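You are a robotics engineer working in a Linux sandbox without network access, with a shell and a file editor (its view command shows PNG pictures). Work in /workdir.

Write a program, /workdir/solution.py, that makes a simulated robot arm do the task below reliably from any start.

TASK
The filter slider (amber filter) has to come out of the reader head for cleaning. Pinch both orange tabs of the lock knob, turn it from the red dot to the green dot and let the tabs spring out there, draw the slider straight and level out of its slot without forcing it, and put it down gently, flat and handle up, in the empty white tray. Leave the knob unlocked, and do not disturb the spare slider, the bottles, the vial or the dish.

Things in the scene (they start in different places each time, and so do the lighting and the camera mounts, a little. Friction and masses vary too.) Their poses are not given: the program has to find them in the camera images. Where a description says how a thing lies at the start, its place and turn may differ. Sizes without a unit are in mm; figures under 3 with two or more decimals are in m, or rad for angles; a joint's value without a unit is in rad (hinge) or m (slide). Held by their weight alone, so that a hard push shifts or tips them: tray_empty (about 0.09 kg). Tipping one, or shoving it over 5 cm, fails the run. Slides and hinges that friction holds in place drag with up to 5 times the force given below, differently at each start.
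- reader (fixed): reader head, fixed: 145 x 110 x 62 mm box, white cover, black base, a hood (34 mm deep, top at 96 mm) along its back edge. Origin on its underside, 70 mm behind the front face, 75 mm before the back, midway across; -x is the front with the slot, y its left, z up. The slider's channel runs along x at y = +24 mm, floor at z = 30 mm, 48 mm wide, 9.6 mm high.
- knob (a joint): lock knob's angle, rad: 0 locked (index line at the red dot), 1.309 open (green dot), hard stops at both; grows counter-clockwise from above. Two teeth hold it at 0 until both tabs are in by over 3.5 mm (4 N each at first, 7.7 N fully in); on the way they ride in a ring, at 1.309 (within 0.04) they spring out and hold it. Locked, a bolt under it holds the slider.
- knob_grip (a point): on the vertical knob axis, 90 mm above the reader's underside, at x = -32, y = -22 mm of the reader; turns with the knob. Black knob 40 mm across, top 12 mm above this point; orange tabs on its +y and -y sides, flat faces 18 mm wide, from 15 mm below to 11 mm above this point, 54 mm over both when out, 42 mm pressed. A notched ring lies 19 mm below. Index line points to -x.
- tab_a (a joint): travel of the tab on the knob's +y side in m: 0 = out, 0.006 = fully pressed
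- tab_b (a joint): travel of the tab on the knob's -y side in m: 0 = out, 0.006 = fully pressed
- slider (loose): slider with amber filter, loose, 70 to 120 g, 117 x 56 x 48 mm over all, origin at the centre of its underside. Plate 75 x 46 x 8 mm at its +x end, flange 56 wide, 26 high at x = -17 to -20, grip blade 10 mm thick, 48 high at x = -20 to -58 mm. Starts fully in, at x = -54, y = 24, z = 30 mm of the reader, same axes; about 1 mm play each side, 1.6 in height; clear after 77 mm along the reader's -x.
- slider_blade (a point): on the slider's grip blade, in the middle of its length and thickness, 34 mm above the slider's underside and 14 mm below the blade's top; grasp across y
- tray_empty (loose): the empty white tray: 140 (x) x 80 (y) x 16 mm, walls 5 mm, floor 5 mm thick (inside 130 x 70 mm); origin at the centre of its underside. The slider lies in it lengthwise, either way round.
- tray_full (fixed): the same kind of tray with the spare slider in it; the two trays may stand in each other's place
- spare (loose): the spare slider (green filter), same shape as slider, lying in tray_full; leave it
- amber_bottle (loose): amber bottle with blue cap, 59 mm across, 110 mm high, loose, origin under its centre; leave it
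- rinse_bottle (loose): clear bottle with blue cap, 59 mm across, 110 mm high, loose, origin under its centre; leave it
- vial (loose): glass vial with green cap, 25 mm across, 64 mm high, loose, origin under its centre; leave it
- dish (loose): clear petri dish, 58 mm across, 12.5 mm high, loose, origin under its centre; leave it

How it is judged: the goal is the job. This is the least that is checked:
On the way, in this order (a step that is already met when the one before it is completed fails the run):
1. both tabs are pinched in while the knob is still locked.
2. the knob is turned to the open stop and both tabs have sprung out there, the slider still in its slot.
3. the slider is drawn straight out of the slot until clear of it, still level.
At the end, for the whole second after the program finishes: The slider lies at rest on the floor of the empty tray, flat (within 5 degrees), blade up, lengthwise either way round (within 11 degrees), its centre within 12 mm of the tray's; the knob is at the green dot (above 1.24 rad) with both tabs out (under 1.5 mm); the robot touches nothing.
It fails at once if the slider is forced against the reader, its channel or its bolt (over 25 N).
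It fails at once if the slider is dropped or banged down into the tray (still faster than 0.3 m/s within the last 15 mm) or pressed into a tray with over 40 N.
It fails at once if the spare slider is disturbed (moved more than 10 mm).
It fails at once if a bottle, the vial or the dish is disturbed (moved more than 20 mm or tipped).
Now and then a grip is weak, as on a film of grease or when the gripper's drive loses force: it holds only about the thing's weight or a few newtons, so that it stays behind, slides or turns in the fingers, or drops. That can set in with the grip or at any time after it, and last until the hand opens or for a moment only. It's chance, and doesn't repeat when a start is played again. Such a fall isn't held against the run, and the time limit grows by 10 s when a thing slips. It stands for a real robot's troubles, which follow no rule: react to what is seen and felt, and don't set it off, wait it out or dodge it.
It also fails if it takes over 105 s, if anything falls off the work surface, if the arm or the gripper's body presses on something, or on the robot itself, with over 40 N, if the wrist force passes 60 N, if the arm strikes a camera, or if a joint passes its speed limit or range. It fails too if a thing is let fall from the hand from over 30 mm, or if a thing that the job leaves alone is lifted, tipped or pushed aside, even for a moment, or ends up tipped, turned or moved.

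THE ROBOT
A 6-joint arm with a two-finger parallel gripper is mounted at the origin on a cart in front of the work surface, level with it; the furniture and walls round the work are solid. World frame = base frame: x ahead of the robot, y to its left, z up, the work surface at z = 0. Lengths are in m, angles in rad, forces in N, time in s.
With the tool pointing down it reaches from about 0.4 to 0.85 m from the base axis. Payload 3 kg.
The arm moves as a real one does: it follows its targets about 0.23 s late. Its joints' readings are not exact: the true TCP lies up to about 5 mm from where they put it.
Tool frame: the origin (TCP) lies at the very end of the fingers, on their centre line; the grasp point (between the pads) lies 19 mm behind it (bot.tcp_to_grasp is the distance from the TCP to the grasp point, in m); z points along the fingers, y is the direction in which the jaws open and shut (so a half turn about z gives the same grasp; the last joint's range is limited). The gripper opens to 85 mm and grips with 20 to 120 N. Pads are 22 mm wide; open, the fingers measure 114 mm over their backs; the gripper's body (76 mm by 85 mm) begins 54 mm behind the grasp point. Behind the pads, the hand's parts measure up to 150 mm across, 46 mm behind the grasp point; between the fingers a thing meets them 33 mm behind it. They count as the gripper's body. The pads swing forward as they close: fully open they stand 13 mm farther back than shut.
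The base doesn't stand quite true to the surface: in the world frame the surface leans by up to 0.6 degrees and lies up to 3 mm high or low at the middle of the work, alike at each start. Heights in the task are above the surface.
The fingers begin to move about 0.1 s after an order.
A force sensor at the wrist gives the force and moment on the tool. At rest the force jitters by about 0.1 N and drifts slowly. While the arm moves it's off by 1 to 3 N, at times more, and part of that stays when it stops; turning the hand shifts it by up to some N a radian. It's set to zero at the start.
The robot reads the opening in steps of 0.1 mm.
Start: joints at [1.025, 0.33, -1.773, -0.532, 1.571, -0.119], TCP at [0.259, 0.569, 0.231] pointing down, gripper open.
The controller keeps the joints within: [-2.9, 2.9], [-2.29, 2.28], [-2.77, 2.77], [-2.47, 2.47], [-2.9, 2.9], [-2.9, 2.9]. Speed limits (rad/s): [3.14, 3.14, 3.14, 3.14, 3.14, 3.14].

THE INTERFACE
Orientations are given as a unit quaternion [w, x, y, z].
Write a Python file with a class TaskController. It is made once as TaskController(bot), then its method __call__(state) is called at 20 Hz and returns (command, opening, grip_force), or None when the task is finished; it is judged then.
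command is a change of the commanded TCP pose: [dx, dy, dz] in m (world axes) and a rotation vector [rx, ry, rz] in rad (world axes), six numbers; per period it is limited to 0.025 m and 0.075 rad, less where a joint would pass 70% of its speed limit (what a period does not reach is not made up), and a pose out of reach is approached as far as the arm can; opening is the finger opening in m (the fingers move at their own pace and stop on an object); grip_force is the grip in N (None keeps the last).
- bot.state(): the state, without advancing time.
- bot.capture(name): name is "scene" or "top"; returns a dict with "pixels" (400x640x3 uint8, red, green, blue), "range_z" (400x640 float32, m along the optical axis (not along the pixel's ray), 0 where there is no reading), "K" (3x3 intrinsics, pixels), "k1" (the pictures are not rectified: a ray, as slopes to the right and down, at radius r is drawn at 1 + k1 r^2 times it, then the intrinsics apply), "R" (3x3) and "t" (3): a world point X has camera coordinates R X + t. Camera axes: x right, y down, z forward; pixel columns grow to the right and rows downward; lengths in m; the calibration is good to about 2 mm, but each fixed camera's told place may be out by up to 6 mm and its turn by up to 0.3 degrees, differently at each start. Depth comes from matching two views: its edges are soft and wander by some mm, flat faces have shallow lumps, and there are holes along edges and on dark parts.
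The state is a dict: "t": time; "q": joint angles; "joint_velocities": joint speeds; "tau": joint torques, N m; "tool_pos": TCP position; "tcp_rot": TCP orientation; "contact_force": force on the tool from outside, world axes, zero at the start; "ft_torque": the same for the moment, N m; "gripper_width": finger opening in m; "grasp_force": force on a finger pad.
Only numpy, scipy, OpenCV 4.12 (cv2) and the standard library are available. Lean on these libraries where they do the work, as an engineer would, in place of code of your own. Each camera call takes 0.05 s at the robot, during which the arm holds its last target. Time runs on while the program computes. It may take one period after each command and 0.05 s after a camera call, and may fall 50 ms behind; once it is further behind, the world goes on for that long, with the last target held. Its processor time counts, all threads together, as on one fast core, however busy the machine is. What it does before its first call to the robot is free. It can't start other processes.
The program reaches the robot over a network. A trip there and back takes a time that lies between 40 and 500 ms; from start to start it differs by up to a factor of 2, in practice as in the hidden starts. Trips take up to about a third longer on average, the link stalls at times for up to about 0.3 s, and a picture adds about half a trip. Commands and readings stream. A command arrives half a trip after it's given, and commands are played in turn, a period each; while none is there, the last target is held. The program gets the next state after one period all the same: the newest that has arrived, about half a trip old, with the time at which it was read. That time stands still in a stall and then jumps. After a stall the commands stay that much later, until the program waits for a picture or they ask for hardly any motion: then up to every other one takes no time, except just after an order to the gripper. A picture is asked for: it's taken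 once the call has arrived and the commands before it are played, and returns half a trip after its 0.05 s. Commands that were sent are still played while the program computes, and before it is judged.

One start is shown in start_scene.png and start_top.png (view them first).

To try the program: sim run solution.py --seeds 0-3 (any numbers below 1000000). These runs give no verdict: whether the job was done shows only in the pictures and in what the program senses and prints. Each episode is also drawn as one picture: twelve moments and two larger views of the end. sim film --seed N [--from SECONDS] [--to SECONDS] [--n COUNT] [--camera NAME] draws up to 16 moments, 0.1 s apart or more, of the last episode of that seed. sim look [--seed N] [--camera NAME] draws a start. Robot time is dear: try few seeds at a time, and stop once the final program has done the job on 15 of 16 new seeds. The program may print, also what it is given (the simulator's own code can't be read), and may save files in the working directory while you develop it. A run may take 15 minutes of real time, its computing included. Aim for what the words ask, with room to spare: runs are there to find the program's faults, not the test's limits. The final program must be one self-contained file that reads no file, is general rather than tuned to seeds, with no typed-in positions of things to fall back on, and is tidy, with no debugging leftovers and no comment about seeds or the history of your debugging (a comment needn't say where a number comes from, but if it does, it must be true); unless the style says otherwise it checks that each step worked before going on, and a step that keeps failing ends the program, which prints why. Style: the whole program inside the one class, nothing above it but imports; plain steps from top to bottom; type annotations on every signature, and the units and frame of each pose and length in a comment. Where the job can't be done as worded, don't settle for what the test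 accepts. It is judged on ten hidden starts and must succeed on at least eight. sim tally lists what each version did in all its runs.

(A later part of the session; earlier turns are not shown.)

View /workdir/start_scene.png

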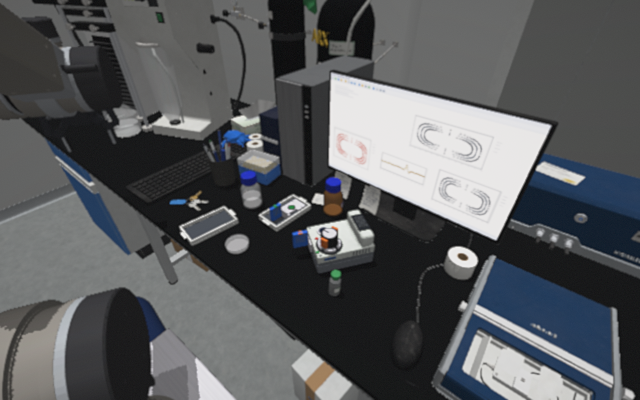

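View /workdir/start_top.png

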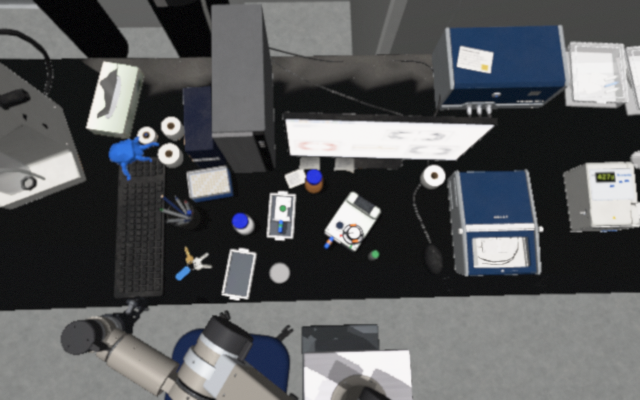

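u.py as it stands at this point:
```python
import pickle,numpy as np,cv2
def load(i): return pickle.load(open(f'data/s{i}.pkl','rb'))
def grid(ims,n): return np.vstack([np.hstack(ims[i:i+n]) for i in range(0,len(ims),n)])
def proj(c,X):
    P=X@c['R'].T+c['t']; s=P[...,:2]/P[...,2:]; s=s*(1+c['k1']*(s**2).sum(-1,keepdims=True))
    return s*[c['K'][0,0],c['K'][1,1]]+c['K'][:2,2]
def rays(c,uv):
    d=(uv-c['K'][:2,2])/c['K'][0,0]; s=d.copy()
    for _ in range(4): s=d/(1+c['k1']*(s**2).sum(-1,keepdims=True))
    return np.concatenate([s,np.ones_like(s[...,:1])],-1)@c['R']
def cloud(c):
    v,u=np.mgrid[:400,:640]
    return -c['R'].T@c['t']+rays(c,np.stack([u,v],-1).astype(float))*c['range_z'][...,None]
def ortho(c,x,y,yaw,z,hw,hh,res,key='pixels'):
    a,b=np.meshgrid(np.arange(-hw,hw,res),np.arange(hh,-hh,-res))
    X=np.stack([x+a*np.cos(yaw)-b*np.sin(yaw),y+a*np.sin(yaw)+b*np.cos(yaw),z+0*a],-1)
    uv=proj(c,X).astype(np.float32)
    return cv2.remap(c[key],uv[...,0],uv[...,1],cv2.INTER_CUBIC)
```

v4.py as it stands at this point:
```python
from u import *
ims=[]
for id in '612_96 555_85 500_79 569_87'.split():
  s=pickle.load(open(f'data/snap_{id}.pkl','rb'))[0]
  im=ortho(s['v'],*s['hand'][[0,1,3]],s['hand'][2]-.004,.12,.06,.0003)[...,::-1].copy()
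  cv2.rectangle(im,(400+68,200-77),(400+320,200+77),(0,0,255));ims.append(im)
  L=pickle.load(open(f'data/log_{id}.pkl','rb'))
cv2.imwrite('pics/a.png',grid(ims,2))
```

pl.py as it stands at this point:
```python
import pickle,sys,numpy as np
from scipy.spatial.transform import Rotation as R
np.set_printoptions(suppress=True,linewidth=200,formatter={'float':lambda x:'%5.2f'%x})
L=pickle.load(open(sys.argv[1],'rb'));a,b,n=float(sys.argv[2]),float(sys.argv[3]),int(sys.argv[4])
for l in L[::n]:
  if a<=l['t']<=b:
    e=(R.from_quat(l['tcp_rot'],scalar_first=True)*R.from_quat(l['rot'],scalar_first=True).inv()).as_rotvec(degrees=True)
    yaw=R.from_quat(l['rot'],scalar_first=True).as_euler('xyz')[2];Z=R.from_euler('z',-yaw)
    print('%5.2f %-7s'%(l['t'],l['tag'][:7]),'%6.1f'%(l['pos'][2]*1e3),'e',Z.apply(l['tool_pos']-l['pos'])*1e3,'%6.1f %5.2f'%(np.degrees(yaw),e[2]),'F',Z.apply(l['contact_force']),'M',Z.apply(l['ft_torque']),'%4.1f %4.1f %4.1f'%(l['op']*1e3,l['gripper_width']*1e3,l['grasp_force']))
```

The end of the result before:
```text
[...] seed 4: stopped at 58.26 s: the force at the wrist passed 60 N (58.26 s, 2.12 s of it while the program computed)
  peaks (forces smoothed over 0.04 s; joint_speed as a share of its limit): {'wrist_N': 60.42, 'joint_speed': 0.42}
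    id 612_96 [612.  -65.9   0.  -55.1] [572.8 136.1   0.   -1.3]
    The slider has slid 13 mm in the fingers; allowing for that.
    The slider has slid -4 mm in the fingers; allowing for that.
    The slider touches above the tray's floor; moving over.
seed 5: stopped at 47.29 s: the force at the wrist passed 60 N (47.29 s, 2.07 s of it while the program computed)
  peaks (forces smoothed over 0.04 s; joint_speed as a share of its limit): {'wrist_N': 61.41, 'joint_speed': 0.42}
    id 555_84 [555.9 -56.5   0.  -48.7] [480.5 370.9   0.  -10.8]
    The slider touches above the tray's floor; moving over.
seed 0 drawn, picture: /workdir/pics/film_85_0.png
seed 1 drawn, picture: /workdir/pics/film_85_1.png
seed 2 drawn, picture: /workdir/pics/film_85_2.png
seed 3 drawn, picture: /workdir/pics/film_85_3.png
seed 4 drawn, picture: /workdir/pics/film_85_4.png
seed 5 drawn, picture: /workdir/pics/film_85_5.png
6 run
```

```bash
cd /workdir; sim film --seed 4 --from 39.5 --to 46 --n 12; sim film --seed 5 --from 42.5 --to 47.2 --n 12; cat > v4.py <<'E'
from u import *
s=pickle.load(open('data/snap_526_95.pkl','rb'))[-1]
cv2.imwrite('pics/a.png',ortho(s['v'],.5,.1,-np.pi/2,.01,.35,.22,.0007)[...,::-1])
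E
python3 v4.py; python3 pl.py data/log_587_48.pkl 49 54 8; python3 pl.py data/log_558_67.pkl 47 55 8; python3 pl.py data/log_558_67.pkl 10 13 4
```

View /workdir/pics/a.png

View /workdir/pics/film_85_4.png

View /workdir/pics/film_85_5.png

```text
picture: /workdir/pics/part_1_4.png
picture: /workdir/pics/part_2_5.png
49.17 grasp_s   36.5 e [ 4.40  0.46 43.65]  -31.1  0.00 F [-0.15 -0.54 -0.08] M [-0.02 -0.02 -0.02] 26.0 26.1  0.0
49.57 grasp_s   23.6 e [ 2.95 -0.28 20.28]  -31.1  0.00 F [-0.43  0.06  0.28] M [-0.00 -0.00 -0.00] 26.0 26.1  0.0
49.97 grasp_s   21.7 e [ 0.70 -0.93  8.87]  -31.1 -0.10 F [-0.86 -0.38  0.47] M [-0.01 -0.00 -0.02] 18.0 26.1  0.0
50.34 grasp_s   21.7 e [-1.34 -0.45  0.66]  -31.1 -0.01 F [-0.61 -0.16  0.18] M [-0.02  0.01  0.00] 18.0 18.0  0.0
50.75 grasp_s   21.7 e [-0.91 -0.04  0.23]  -31.1  0.02 F [-0.08 -0.54  0.65] M [-0.00 -0.01 -0.00] 18.0 18.0  0.0
51.17 grasp_s   21.7 e [-0.16  0.27  0.51]  -31.1  0.02 F [-0.10  0.19 -0.03] M [-0.01 -0.01 -0.00] 14.9 18.0  0.0
51.57 grasp_s   21.7 e [-0.12  0.31  0.53]  -31.1 -0.04 F [-0.18  0.21 -0.23] M [-0.00  0.00  0.01] 11.2 15.3  0.0
51.95 grasp_s   21.7 e [-0.10  0.31  0.54]  -31.1 -0.05 F [-0.29  0.14 -0.23] M [-0.02  0.01  0.01]  7.6 11.8  0.0
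52.38 grasp_s   21.7 e [ 0.06  0.38  0.73]  -31.1 -0.05 F [-0.15 -0.02 -1.25] M [-0.01  0.02  0.00]  0.0  9.6 20.4
52.77 grasp_s   21.7 e [ 0.05  0.38  0.73]  -31.1 -0.05 F [ 0.01  0.11 -1.00] M [ 0.01 -0.02  0.00]  0.0  9.8 14.8
53.18 lay_in_   22.8 e [ 0.07  0.38 -0.38]  -31.1 -0.05 F [-0.20  0.06 -0.80] M [-0.02 -0.01 -0.01]  0.0  9.8 14.7
53.58 lay_in_   41.7 e [ 0.06  0.61 -19.28]  -31.1 -0.05 F [-0.19  0.06 -0.91] M [-0.02  0.02 -0.01]  0.0  9.8 14.7
53.98 lay_in_   60.6 e [ 1.64  1.49 -27.72]  -31.1 -0.05 F [-0.14  0.64 -1.64] M [-0.00  0.03 -0.01]  0.0  9.6 22.4
47.23 grasp_s   44.9 e [ 0.64  0.22 13.10]  -38.9 -0.00 F [ 0.21 -0.10  0.27] M [-0.02 -0.00 -0.01] 18.0 26.1  0.0
47.61 grasp_s   44.9 e [ 0.13  0.14  2.27]  -38.9  0.00 F [ 0.15 -0.36 -0.05] M [-0.00 -0.01 -0.01] 18.0 23.6  0.0
48.02 grasp_s   44.9 e [ 0.09  0.12  0.62]  -38.9  0.00 F [ 0.14  0.00  0.10] M [-0.00 -0.02 -0.00] 18.0 18.0  0.0
48.44 grasp_s   44.9 e [ 0.09  0.11  0.58]  -38.9  0.00 F [ 0.17  0.11 -0.08] M [ 0.02 -0.00  0.00] 14.4 18.0  0.0
48.79 grasp_s   44.9 e [ 0.10  0.11  0.59]  -38.9  0.00 F [ 0.05  0.05  0.03] M [ 0.02  0.00  0.00] 10.8 16.7  0.0
49.23 grasp_s   44.9 e [ 0.09  0.11  0.59]  -38.9  0.00 F [ 0.10  0.13  0.05] M [ 0.02  0.03  0.01]  7.2 12.7  0.0
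49.63 grasp_s   44.9 e [ 0.09  0.12  0.58]  -38.9  0.00 F [-0.82 -1.32  2.85] M [-0.15  0.16 -0.11]  0.0  9.8 20.7
49.96 grasp_s   44.9 e [ 0.10  0.11  0.57]  -38.9 -0.00 F [-0.86 -1.36  2.94] M [-0.15  0.16 -0.09]  0.0  9.8 20.7
50.40 grasp_s   45.2 e [ 0.10  0.12  0.27]  -38.9 -0.00 F [-0.87 -1.33  2.89] M [-0.15  0.16 -0.11]  0.0  9.8 20.7
50.83 grasp_s   46.0 e [ 0.12  0.12 -0.52]  -38.9 -0.00 F [-0.76 -1.32  2.90] M [-0.14  0.17 -0.06]  0.0  9.8 20.7
51.24 grasp_s   46.8 e [ 0.09  0.13 -1.35]  -38.9 -0.06 F [-0.75 -0.67  2.74] M [-0.04  0.15 -0.03]  0.0  9.8 20.6
51.60 grasp_s   47.5 e [ 0.05  0.11 -1.80]  -38.9 -0.06 F [ 0.29  0.49 -2.65] M [ 0.08  0.11  0.02]  0.0  9.8 19.9
52.01 draw_sl   47.4 e [ 0.18  0.15 -0.06]  -38.9 -0.06 F [ 0.33 -0.24 -4.49] M [ 0.00  0.25  0.00]  0.0  9.8 19.6
52.41 draw_sl   47.4 e [ 0.83  0.33  0.62]  -38.9 -0.00 F [ 0.94 -1.39 -5.17] M [-0.22  0.19 -0.13]  0.0  9.8 19.6
52.83 draw_sl   47.4 e [ 1.69 -0.01  0.41]  -38.9 -0.00 F [ 0.17  0.00 -2.69] M [ 0.06  0.13  0.02]  0.0  9.8 19.8
53.24 draw_sl   47.4 e [ 3.05 -0.13 -0.03]  -38.9  0.06 F [ 0.03  0.07 -1.33] M [ 0.00  0.04  0.02]  0.0  9.8 20.1
53.64 draw_sl   47.4 e [ 5.81  0.02  0.34]  -38.9  0.05 F [ 0.14 -0.15 -1.34] M [-0.03  0.03 -0.01]  0.0  9.8 20.0
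54.02 draw_sl   47.3 e [ 9.85  0.09  0.48]  -38.9  0.01 F [ 0.29 -0.64 -2.80] M [-0.02  0.12 -0.02]  0.0  9.8 19.8
54.45 draw_sl   47.3 e [11.50  0.12  0.58]  -38.9 -0.00 F [ 0.62 -0.66 -3.19] M [-0.08  0.15 -0.05]  0.0  9.8 19.7
54.85 draw_sl   47.3 e [11.67  0.17  0.61]  -38.9  0.00 F [ 0.47 -1.07 -3.45] M [-0.13  0.14 -0.07]  0.0  9.8 19.7
10.18 feel_fo   86.7 e [ 0.14  0.15  0.57]    6.1 -0.00 F [-0.04  0.12  0.16] M [ 0.02 -0.00  0.00] 49.1 52.4  0.0
10.39 feel_fo   86.7 e [ 0.12  0.15  0.56]    6.1 -0.00 F [-0.09  0.08  0.17] M [-0.00 -0.01 -0.03] 48.0 51.4  0.0
10.53 feel_fo   86.7 e [ 0.14  0.15  0.59]    6.1 -0.00 F [-0.07  0.15  0.01] M [-0.01 -0.00 -0.00] 46.9 50.5  0.0
10.78 feel_fo   86.7 e [ 0.13  0.17  0.57]    6.1 -0.00 F [-0.07  0.08  0.06] M [ 0.00  0.01  0.00] 45.8 49.1  0.0
10.93 feel_fo   86.7 e [ 0.15  0.16  0.59]    6.1  0.00 F [-0.00  0.09  0.04] M [ 0.00  0.00  0.01] 44.7 48.4  0.0
11.21 feel_fo   86.7 e [ 0.15  0.14  0.59]    6.1 -0.00 F [ 0.04  0.11  0.03] M [-0.01  0.02  0.02] 43.6 46.9  0.0
11.42 feel_fo   86.7 e [ 0.15  0.14  0.59]    6.1 -0.00 F [-0.05  0.01  0.05] M [ 0.01  0.00  0.00] 42.5 45.8  0.0
11.62 feel_fo   86.7 e [ 0.16  0.19  0.59]    6.1  0.00 F [-0.49  1.60  1.53] M [ 0.34  0.05  0.03] 41.4 44.8  0.8
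11.78 feel_fo   86.7 e [ 0.20  0.43  0.59]    6.1  0.02 F [-1.45  6.37  4.58] M [ 1.28  0.21  0.04] 85.0 43.9  3.1
12.01 feel_fo   86.7 e [ 0.32  0.76  0.61]    4.2  1.90 F [-6.85 14.16 13.15] M [ 2.93  1.26  0.19] 85.0 42.9  7.2
12.20 feel_fo   86.7 e [ 0.34  0.99  0.61]   -3.3  9.39 F [-12.86 15.84 16.79] M [ 3.32  2.38  0.28] 85.0 41.9  8.9
12.37 feel_fo   86.7 e [ 0.29  0.34  0.58]  -15.0 21.09 F [-0.21  0.12 -0.14] M [ 0.01  0.02  0.01] 85.0 49.7  0.0
12.61 feel_fo   86.7 e [ 0.53 -0.26  0.58]  -29.3 35.16 F [-0.03  0.10 -0.13] M [ 0.01  0.01 -0.00] 85.0 83.4  0.0
12.79 feel_fo   86.8 e [ 1.08 -0.60  0.58]  -44.7 47.19 F [-0.34  0.10  0.54] M [ 0.03  0.01  0.02] 85.0 85.0  0.0
12.97 feel_fo   86.8 e [ 1.60 -0.50  0.58]  -59.4 55.22 F [ 0.45  0.75 -0.08] M [ 0.01  0.00  0.01] 85.0 85.0  0.0
```

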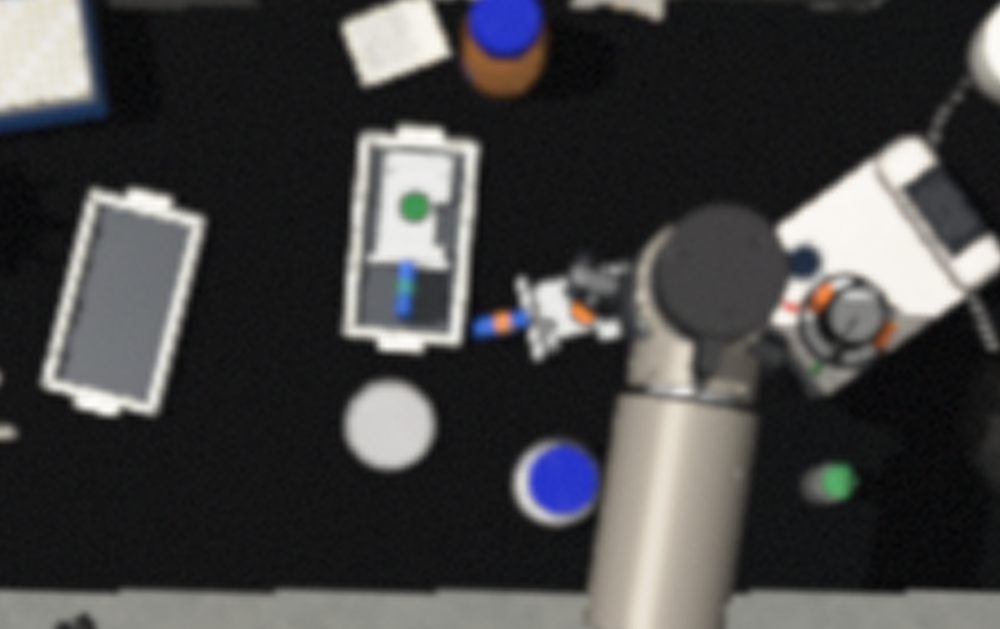

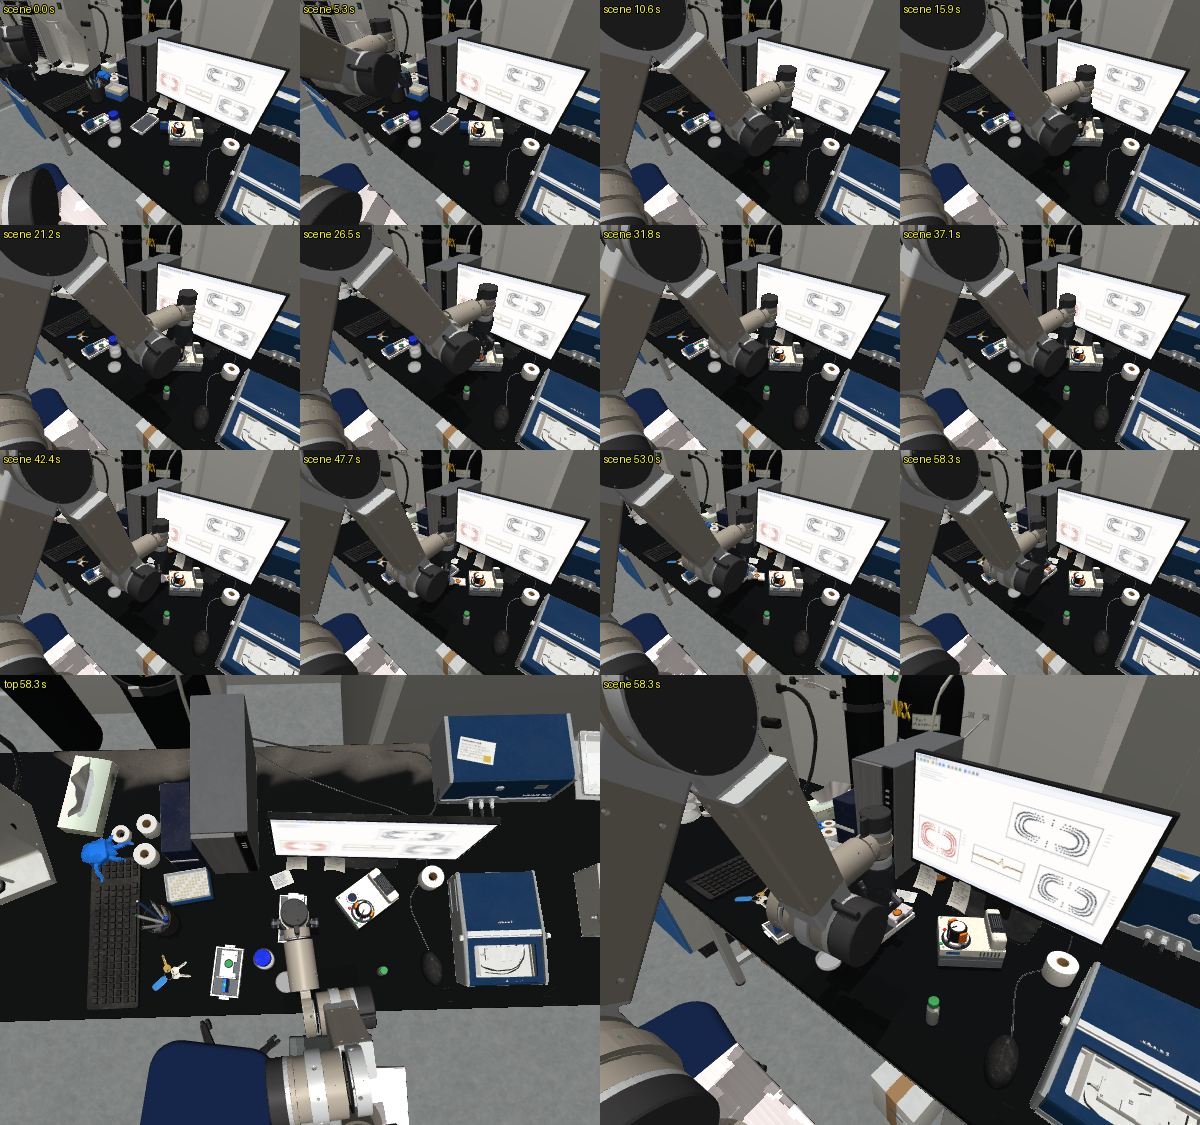

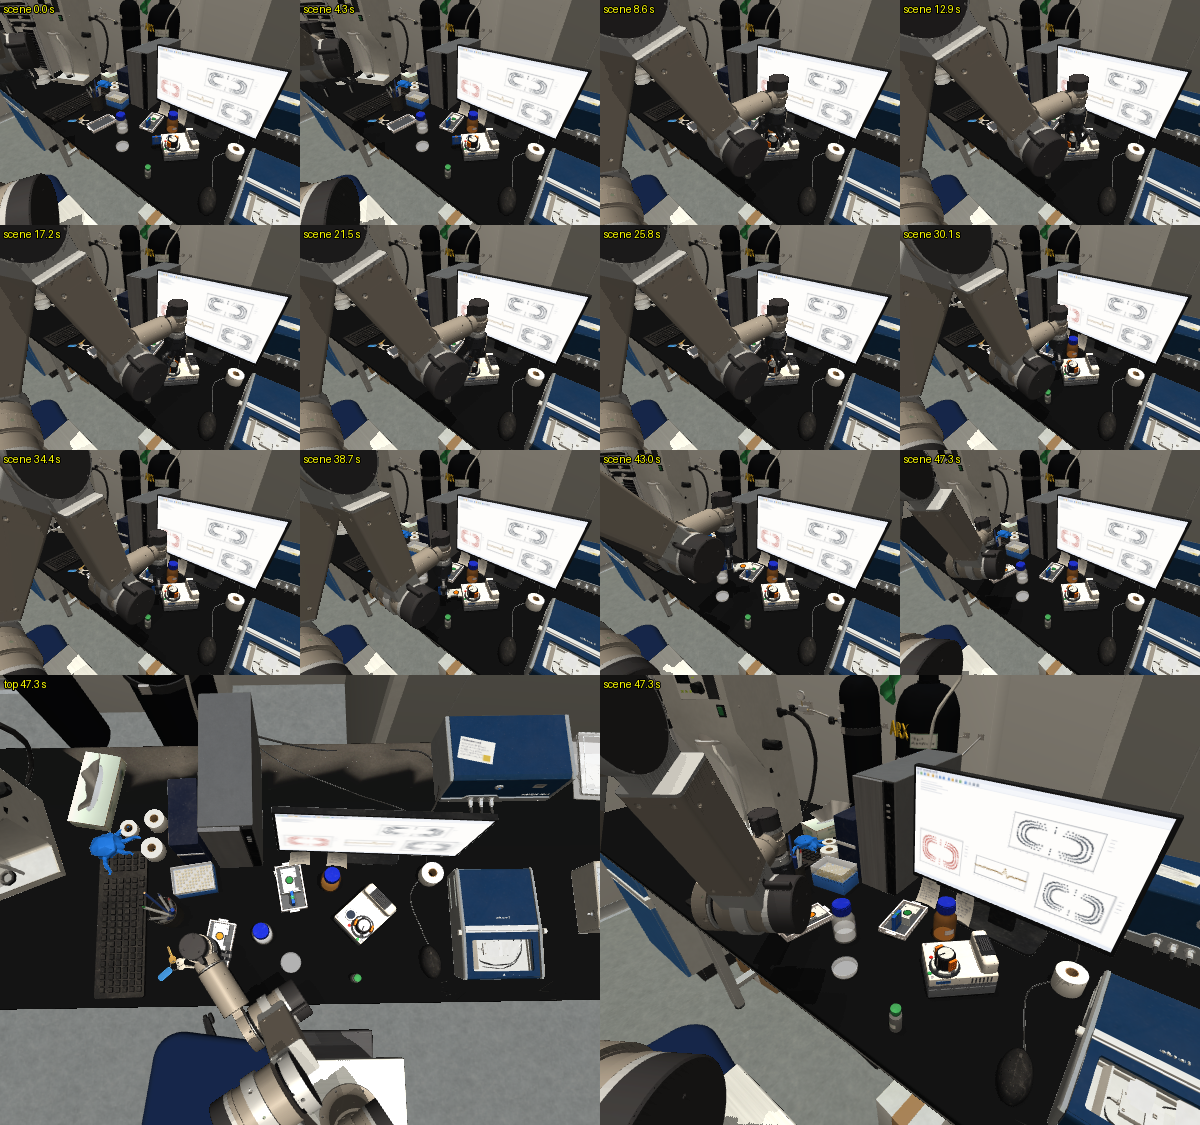

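```bash
cd /workdir; python3 pl.py data/log_587_48.pkl 58.5 74 7; python3 pl.py data/log_587_48.pkl 52.2 54.2 2
```

```text
58.67 lay_in_   67.3 e [ 0.06 -0.08 12.39]    1.5  0.03 F [ 0.16 -0.06  0.09] M [ 0.00  0.02  0.01]  0.0  9.6 22.5
59.02 lay_in_   54.5 e [ 0.01 -0.20 20.30]    1.5  0.03 F [ 0.22 -0.14 -0.27] M [ 0.03  0.01  0.02]  0.0  9.6 22.5
59.38 lay_in_   45.4 e [ 0.05 -0.29 18.02]    1.5  0.03 F [ 0.08  0.02  0.16] M [ 0.02  0.02  0.01]  0.0  9.6 22.5
59.71 lay_in_   43.9 e [ 0.14 -0.30  8.69]    1.5  0.03 F [ 0.22  0.16 -0.11] M [ 0.02  0.02  0.01]  0.0  9.6 22.5
60.08 lay_in_   43.2 e [-0.13  0.41  2.31]    1.5  0.10 F [-0.11 -0.17 -0.52] M [ 0.03  0.01 -0.01]  0.0  9.6 22.5
60.42 lay_in_   42.5 e [-0.14  0.39  1.64]    1.5  0.02 F [-0.16 -0.37 -0.49] M [ 0.01  0.01 -0.00]  0.0  9.6 22.5
60.77 lay_in_   41.8 e [-0.19  0.38  1.52]    1.5  0.03 F [-0.16 -0.42 -0.30] M [ 0.02 -0.01 -0.02]  0.0  9.6 22.5
61.12 lay_in_   41.1 e [-0.26  0.65  1.53]    1.5  0.03 F [-0.15 -0.31 -0.44] M [ 0.01  0.01  0.01]  0.0  9.6 22.5
61.45 lay_in_   40.4 e [-0.29  0.64  1.55]    1.5  0.02 F [-0.10 -0.46 -0.47] M [ 0.02  0.02  0.00]  0.0  9.6 22.5
61.78 lay_in_   39.7 e [-0.34  0.63  1.55]    1.5  0.03 F [-0.03 -0.44 -0.13] M [ 0.02  0.01 -0.01]  0.0  9.6 22.5
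62.15 lay_in_   39.0 e [-0.37  0.63  1.50]    1.5  0.03 F [ 0.02 -0.25 -0.25] M [ 0.03  0.01  0.00]  0.0  9.6 22.5
62.51 lay_in_   38.3 e [-0.42  0.61  1.45]    1.5  0.02 F [ 0.23 -0.22 -0.35] M [-0.00  0.00  0.01]  0.0  9.6 22.5
62.88 lay_in_   37.6 e [-0.48  0.60  1.35]    1.5  0.03 F [ 0.31 -0.49 -0.52] M [ 0.01 -0.00 -0.00]  0.0  9.6 22.5
63.19 lay_in_   36.9 e [-0.50  0.61  1.44]    1.5  0.03 F [ 0.55 -0.20 -0.46] M [ 0.01  0.02 -0.00]  0.0  9.6 22.5
63.54 lay_in_   36.2 e [-0.54  0.57  1.42]    1.5  0.02 F [ 0.56 -0.45 -0.65] M [ 0.01  0.01  0.01]  0.0  9.6 22.5
63.92 lay_in_   35.5 e [ 0.10  0.64  1.78]    1.5  0.03 F [ 0.54 -0.16 -0.41] M [ 0.03  0.02  0.01]  0.0  9.6 22.5
64.28 lay_in_   34.8 e [ 0.04  0.62  1.74]    1.5  0.02 F [ 0.39 -0.41 -0.24] M [ 0.01  0.02  0.02]  0.0  9.6 22.5
64.62 lay_in_   34.1 e [ 0.10  0.42  1.87]    1.5  0.01 F [ 0.28 -0.13  1.48] M [ 0.09 -0.11  0.01]  0.0  9.6 22.7
64.98 lay_in_   38.9 e [ 0.25  0.07 -3.69]    1.5 -0.03 F [-0.60 -0.03  4.97] M [ 0.01 -0.21  0.02]  0.0  9.6 23.2
65.31 lay_in_   40.0 e [ 0.13  0.23 -5.30]    1.5 -0.03 F [-0.57  0.12  4.42] M [ 0.01 -0.17  0.03]  0.0  9.6 23.2
65.66 lay_in_   39.9 e [ 0.14  4.56 -1.46]    1.5 -0.03 F [ 0.10  0.19 -0.01] M [ 0.01  0.00  0.01]  0.0  9.6 22.5
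66.03 lay_in_   39.9 e [ 0.97  4.27  1.23]    1.5  0.01 F [ 0.12 -0.66 -0.60] M [ 0.01  0.01 -0.01]  0.0  9.6 22.5
66.37 lay_in_   39.9 e [ 1.83  0.86  1.88]    1.5 -0.01 F [ 0.19 -0.07 -0.02] M [ 0.01  0.01  0.01]  0.0  9.6 22.5
66.67 lay_in_   39.9 e [ 0.13  0.32  0.50]    1.5  0.00 F [ 0.25  0.26  0.02] M [ 0.01 -0.01 -0.01]  0.0  9.6 22.5
67.06 lay_in_   39.3 e [-0.15  0.02  0.88]    1.5  0.01 F [-0.04  0.20 -0.01] M [ 0.01 -0.01 -0.01]  0.0  9.6 22.5
67.42 lay_in_   38.6 e [-0.20  0.03  1.54]    1.5  0.01 F [ 0.05  0.16 -0.07] M [ 0.00 -0.00 -0.01]  0.0  9.6 22.5
67.76 lay_in_   37.9 e [ 0.38  0.04  2.84]    1.5  0.00 F [ 0.17  0.54 -0.01] M [ 0.01 -0.01 -0.00]  0.0  9.6 22.5
68.10 lay_in_   37.2 e [ 0.84  0.10  4.03]    1.5  0.01 F [ 0.51  0.30  0.12] M [ 0.02 -0.01  0.00]  0.0  9.6 22.5
68.47 lay_in_   36.5 e [ 0.16 -0.00  2.11]    1.5  0.00 F [ 0.53  0.12 -0.00] M [ 0.01  0.00 -0.01]  0.0  9.6 22.5
68.82 lay_in_   35.8 e [-0.08 -0.02  1.63]    1.5  0.00 F [ 0.09  0.06  0.10] M [ 0.00 -0.00 -0.04]  0.0  9.6 22.5
69.18 lay_in_   35.1 e [-0.16 -0.01  1.48]    1.5  0.01 F [ 0.20 -0.18  0.31] M [-0.00 -0.00 -0.02]  0.0  9.6 22.5
69.53 lay_in_   34.4 e [-0.22  0.26  1.51]    1.5  0.01 F [-0.03 -0.11  0.40] M [ 0.01 -0.01 -0.02]  0.0  9.6 22.5
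69.85 lay_in_   33.7 e [-0.25  0.23  1.53]    1.5  0.00 F [-0.04 -0.13  0.61] M [-0.01 -0.02 -0.03]  0.0  9.6 22.5
70.23 lay_in_   33.0 e [-0.16  0.23  1.66]    1.5  0.01 F [-0.85 -0.00  4.70] M [-0.00 -0.18  0.01]  0.0  9.6 23.1
70.58 lay_in_   32.3 e [-0.34  0.20  1.42]    1.5  0.01 F [-0.72 -0.19  4.82] M [-0.00 -0.20 -0.03]  0.0  9.6 23.2
70.91 lay_in_   31.9 e [-0.42  0.19  1.10]    1.5  0.01 F [-0.96  0.07  4.40] M [-0.00 -0.19 -0.01]  0.0  9.6 23.2
71.28 lay_in_   31.5 e [-0.48  0.18  0.81]    1.5  0.01 F [-1.06  0.02  4.81] M [ 0.01 -0.20 -0.02]  0.0  9.6 23.2
71.59 lay_in_   31.1 e [-0.02  0.22  1.09]    1.5  0.01 F [-0.58  0.03  3.98] M [ 0.00 -0.21 -0.02]  0.0  9.6 23.1
71.94 lay_in_   30.7 e [ 0.21  0.25  1.34]    1.5  0.00 F [-0.39  0.06  4.49] M [ 0.00 -0.21  0.00]  0.0  9.6 23.1
72.30 lay_in_   30.3 e [ 0.15  0.24  1.28]    1.5  0.01 F [-0.74  0.10  5.31] M [-0.00 -0.26  0.01]  0.0  9.6 23.3
72.67 lay_in_   30.0 e [-0.12  0.23  1.00]    1.5  0.01 F [-0.42  0.26  5.07] M [ 0.03 -0.28  0.01]  0.0  9.6 23.2
73.03 lay_in_   29.6 e [ 0.07  0.23  1.21]    1.5  0.01 F [-0.40  0.28  5.04] M [-0.03 -0.22 -0.01]  0.0  9.6 23.2
73.38 release   30.8 e [ 0.04  0.25 -0.31]    1.5  0.01 F [-2.36  0.35 11.86] M [-0.02  0.08 -0.01]  0.0  9.6 24.2
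73.69 release   30.8 e [ 0.27  0.24 -0.32]    1.5  0.00 F [-2.18 -0.02 11.28] M [-0.11  0.11 -0.02]  4.4  9.6 24.1
52.27 grasp_s   21.7 e [ 0.08  0.40  0.74]  -31.1 -0.05 F [-0.15 -0.09 -1.19] M [-0.00  0.03 -0.02]  0.0  9.6 20.4
52.38 grasp_s   21.7 e [ 0.06  0.38  0.73]  -31.1 -0.05 F [-0.15 -0.02 -1.25] M [-0.01  0.02  0.00]  0.0  9.6 20.4
52.48 grasp_s   21.7 e [ 0.06  0.38  0.73]  -31.1 -0.05 F [-0.14  0.00 -0.85] M [-0.00 -0.00  0.00]  0.0  9.6 20.4
52.57 grasp_s   21.7 e [ 0.07  0.38  0.74]  -31.1 -0.05 F [-0.20  0.07 -0.89] M [-0.00 -0.00 -0.01]  0.0  9.6 20.4
52.68 grasp_s   21.7 e [ 0.09  0.39  0.75]  -31.1 -0.05 F [-0.26 -0.11 -0.87] M [-0.00 -0.03  0.01]  0.0  9.8 14.9
52.77 grasp_s   21.7 e [ 0.05  0.38  0.73]  -31.1 -0.05 F [ 0.01  0.11 -1.00] M [ 0.01 -0.02  0.00]  0.0  9.8 14.8
52.82 grasp_s   21.7 e [ 0.08  0.37  0.73]  -31.1 -0.05 F [-0.19  0.08 -1.00] M [ 0.01 -0.00 -0.01]  0.0  9.8 14.7
52.96 grasp_s   21.7 e [ 0.08  0.38  0.74]  -31.1 -0.05 F [-0.11  0.00 -0.96] M [-0.01 -0.01  0.00]  0.0  9.8 14.7
53.08 grasp_s   21.7 e [ 0.07  0.37  0.73]  -31.1 -0.05 F [-0.17  0.04 -0.90] M [-0.01 -0.01 -0.00]  0.0  9.8 14.7
53.18 lay_in_   22.8 e [ 0.07  0.38 -0.38]  -31.1 -0.05 F [-0.20  0.06 -0.80] M [-0.02 -0.01 -0.01]  0.0  9.8 14.7
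53.27 lay_in_   25.9 e [ 0.07  0.42 -3.43]  -31.1 -0.05 F [-0.16  0.11 -0.97] M [-0.01 -0.01 -0.02]  0.0  9.8 14.7
53.38 lay_in_   30.3 e [ 0.06  0.47 -7.91]  -31.1 -0.05 F [-0.19  0.03 -0.95] M [-0.02  0.01 -0.02]  0.0  9.8 14.7
53.47 lay_in_   35.8 e [ 0.09  0.54 -13.33]  -31.1 -0.05 F [-0.19  0.07 -0.92] M [-0.00 -0.01 -0.01]  0.0  9.8 14.7
53.58 lay_in_   41.7 e [ 0.06  0.61 -19.28]  -31.1 -0.05 F [-0.19  0.06 -0.91] M [-0.02  0.02 -0.01]  0.0  9.8 14.7
53.67 lay_in_   47.6 e [ 0.08  0.67 -25.19]  -31.1 -0.05 F [-0.25 -0.05 -0.85] M [-0.01 -0.01  0.02]  0.0  9.8 14.7
53.76 lay_in_   53.1 e [ 0.48  0.92 -29.34]  -31.1 -0.05 F [-0.72 -0.13 -1.24] M [-0.02 -0.02 -0.02]  0.0  9.8 14.7
53.87 lay_in_   57.5 e [ 0.81  1.09 -30.28]  -31.1 -0.05 F [-0.09 -0.41 -1.56] M [-0.03  0.01 -0.00]  0.0  9.8 14.4
53.98 lay_in_   60.6 e [ 1.64  1.49 -27.72]  -31.1 -0.05 F [-0.14  0.64 -1.64] M [-0.00  0.03 -0.01]  0.0  9.6 22.4
54.07 lay_in_   61.7 e [ 2.22  1.73 -24.18]  -31.1 -0.05 F [-0.20 -0.02 -1.70] M [ 0.01  0.05 -0.01]  0.0  9.6 22.4
54.18 lay_in_   64.9 e [ 1.89  1.63 -20.95]  -31.1 -0.05 F [-0.19  0.01 -1.80] M [-0.02  0.05 -0.00]  0.0  9.6 22.4
```

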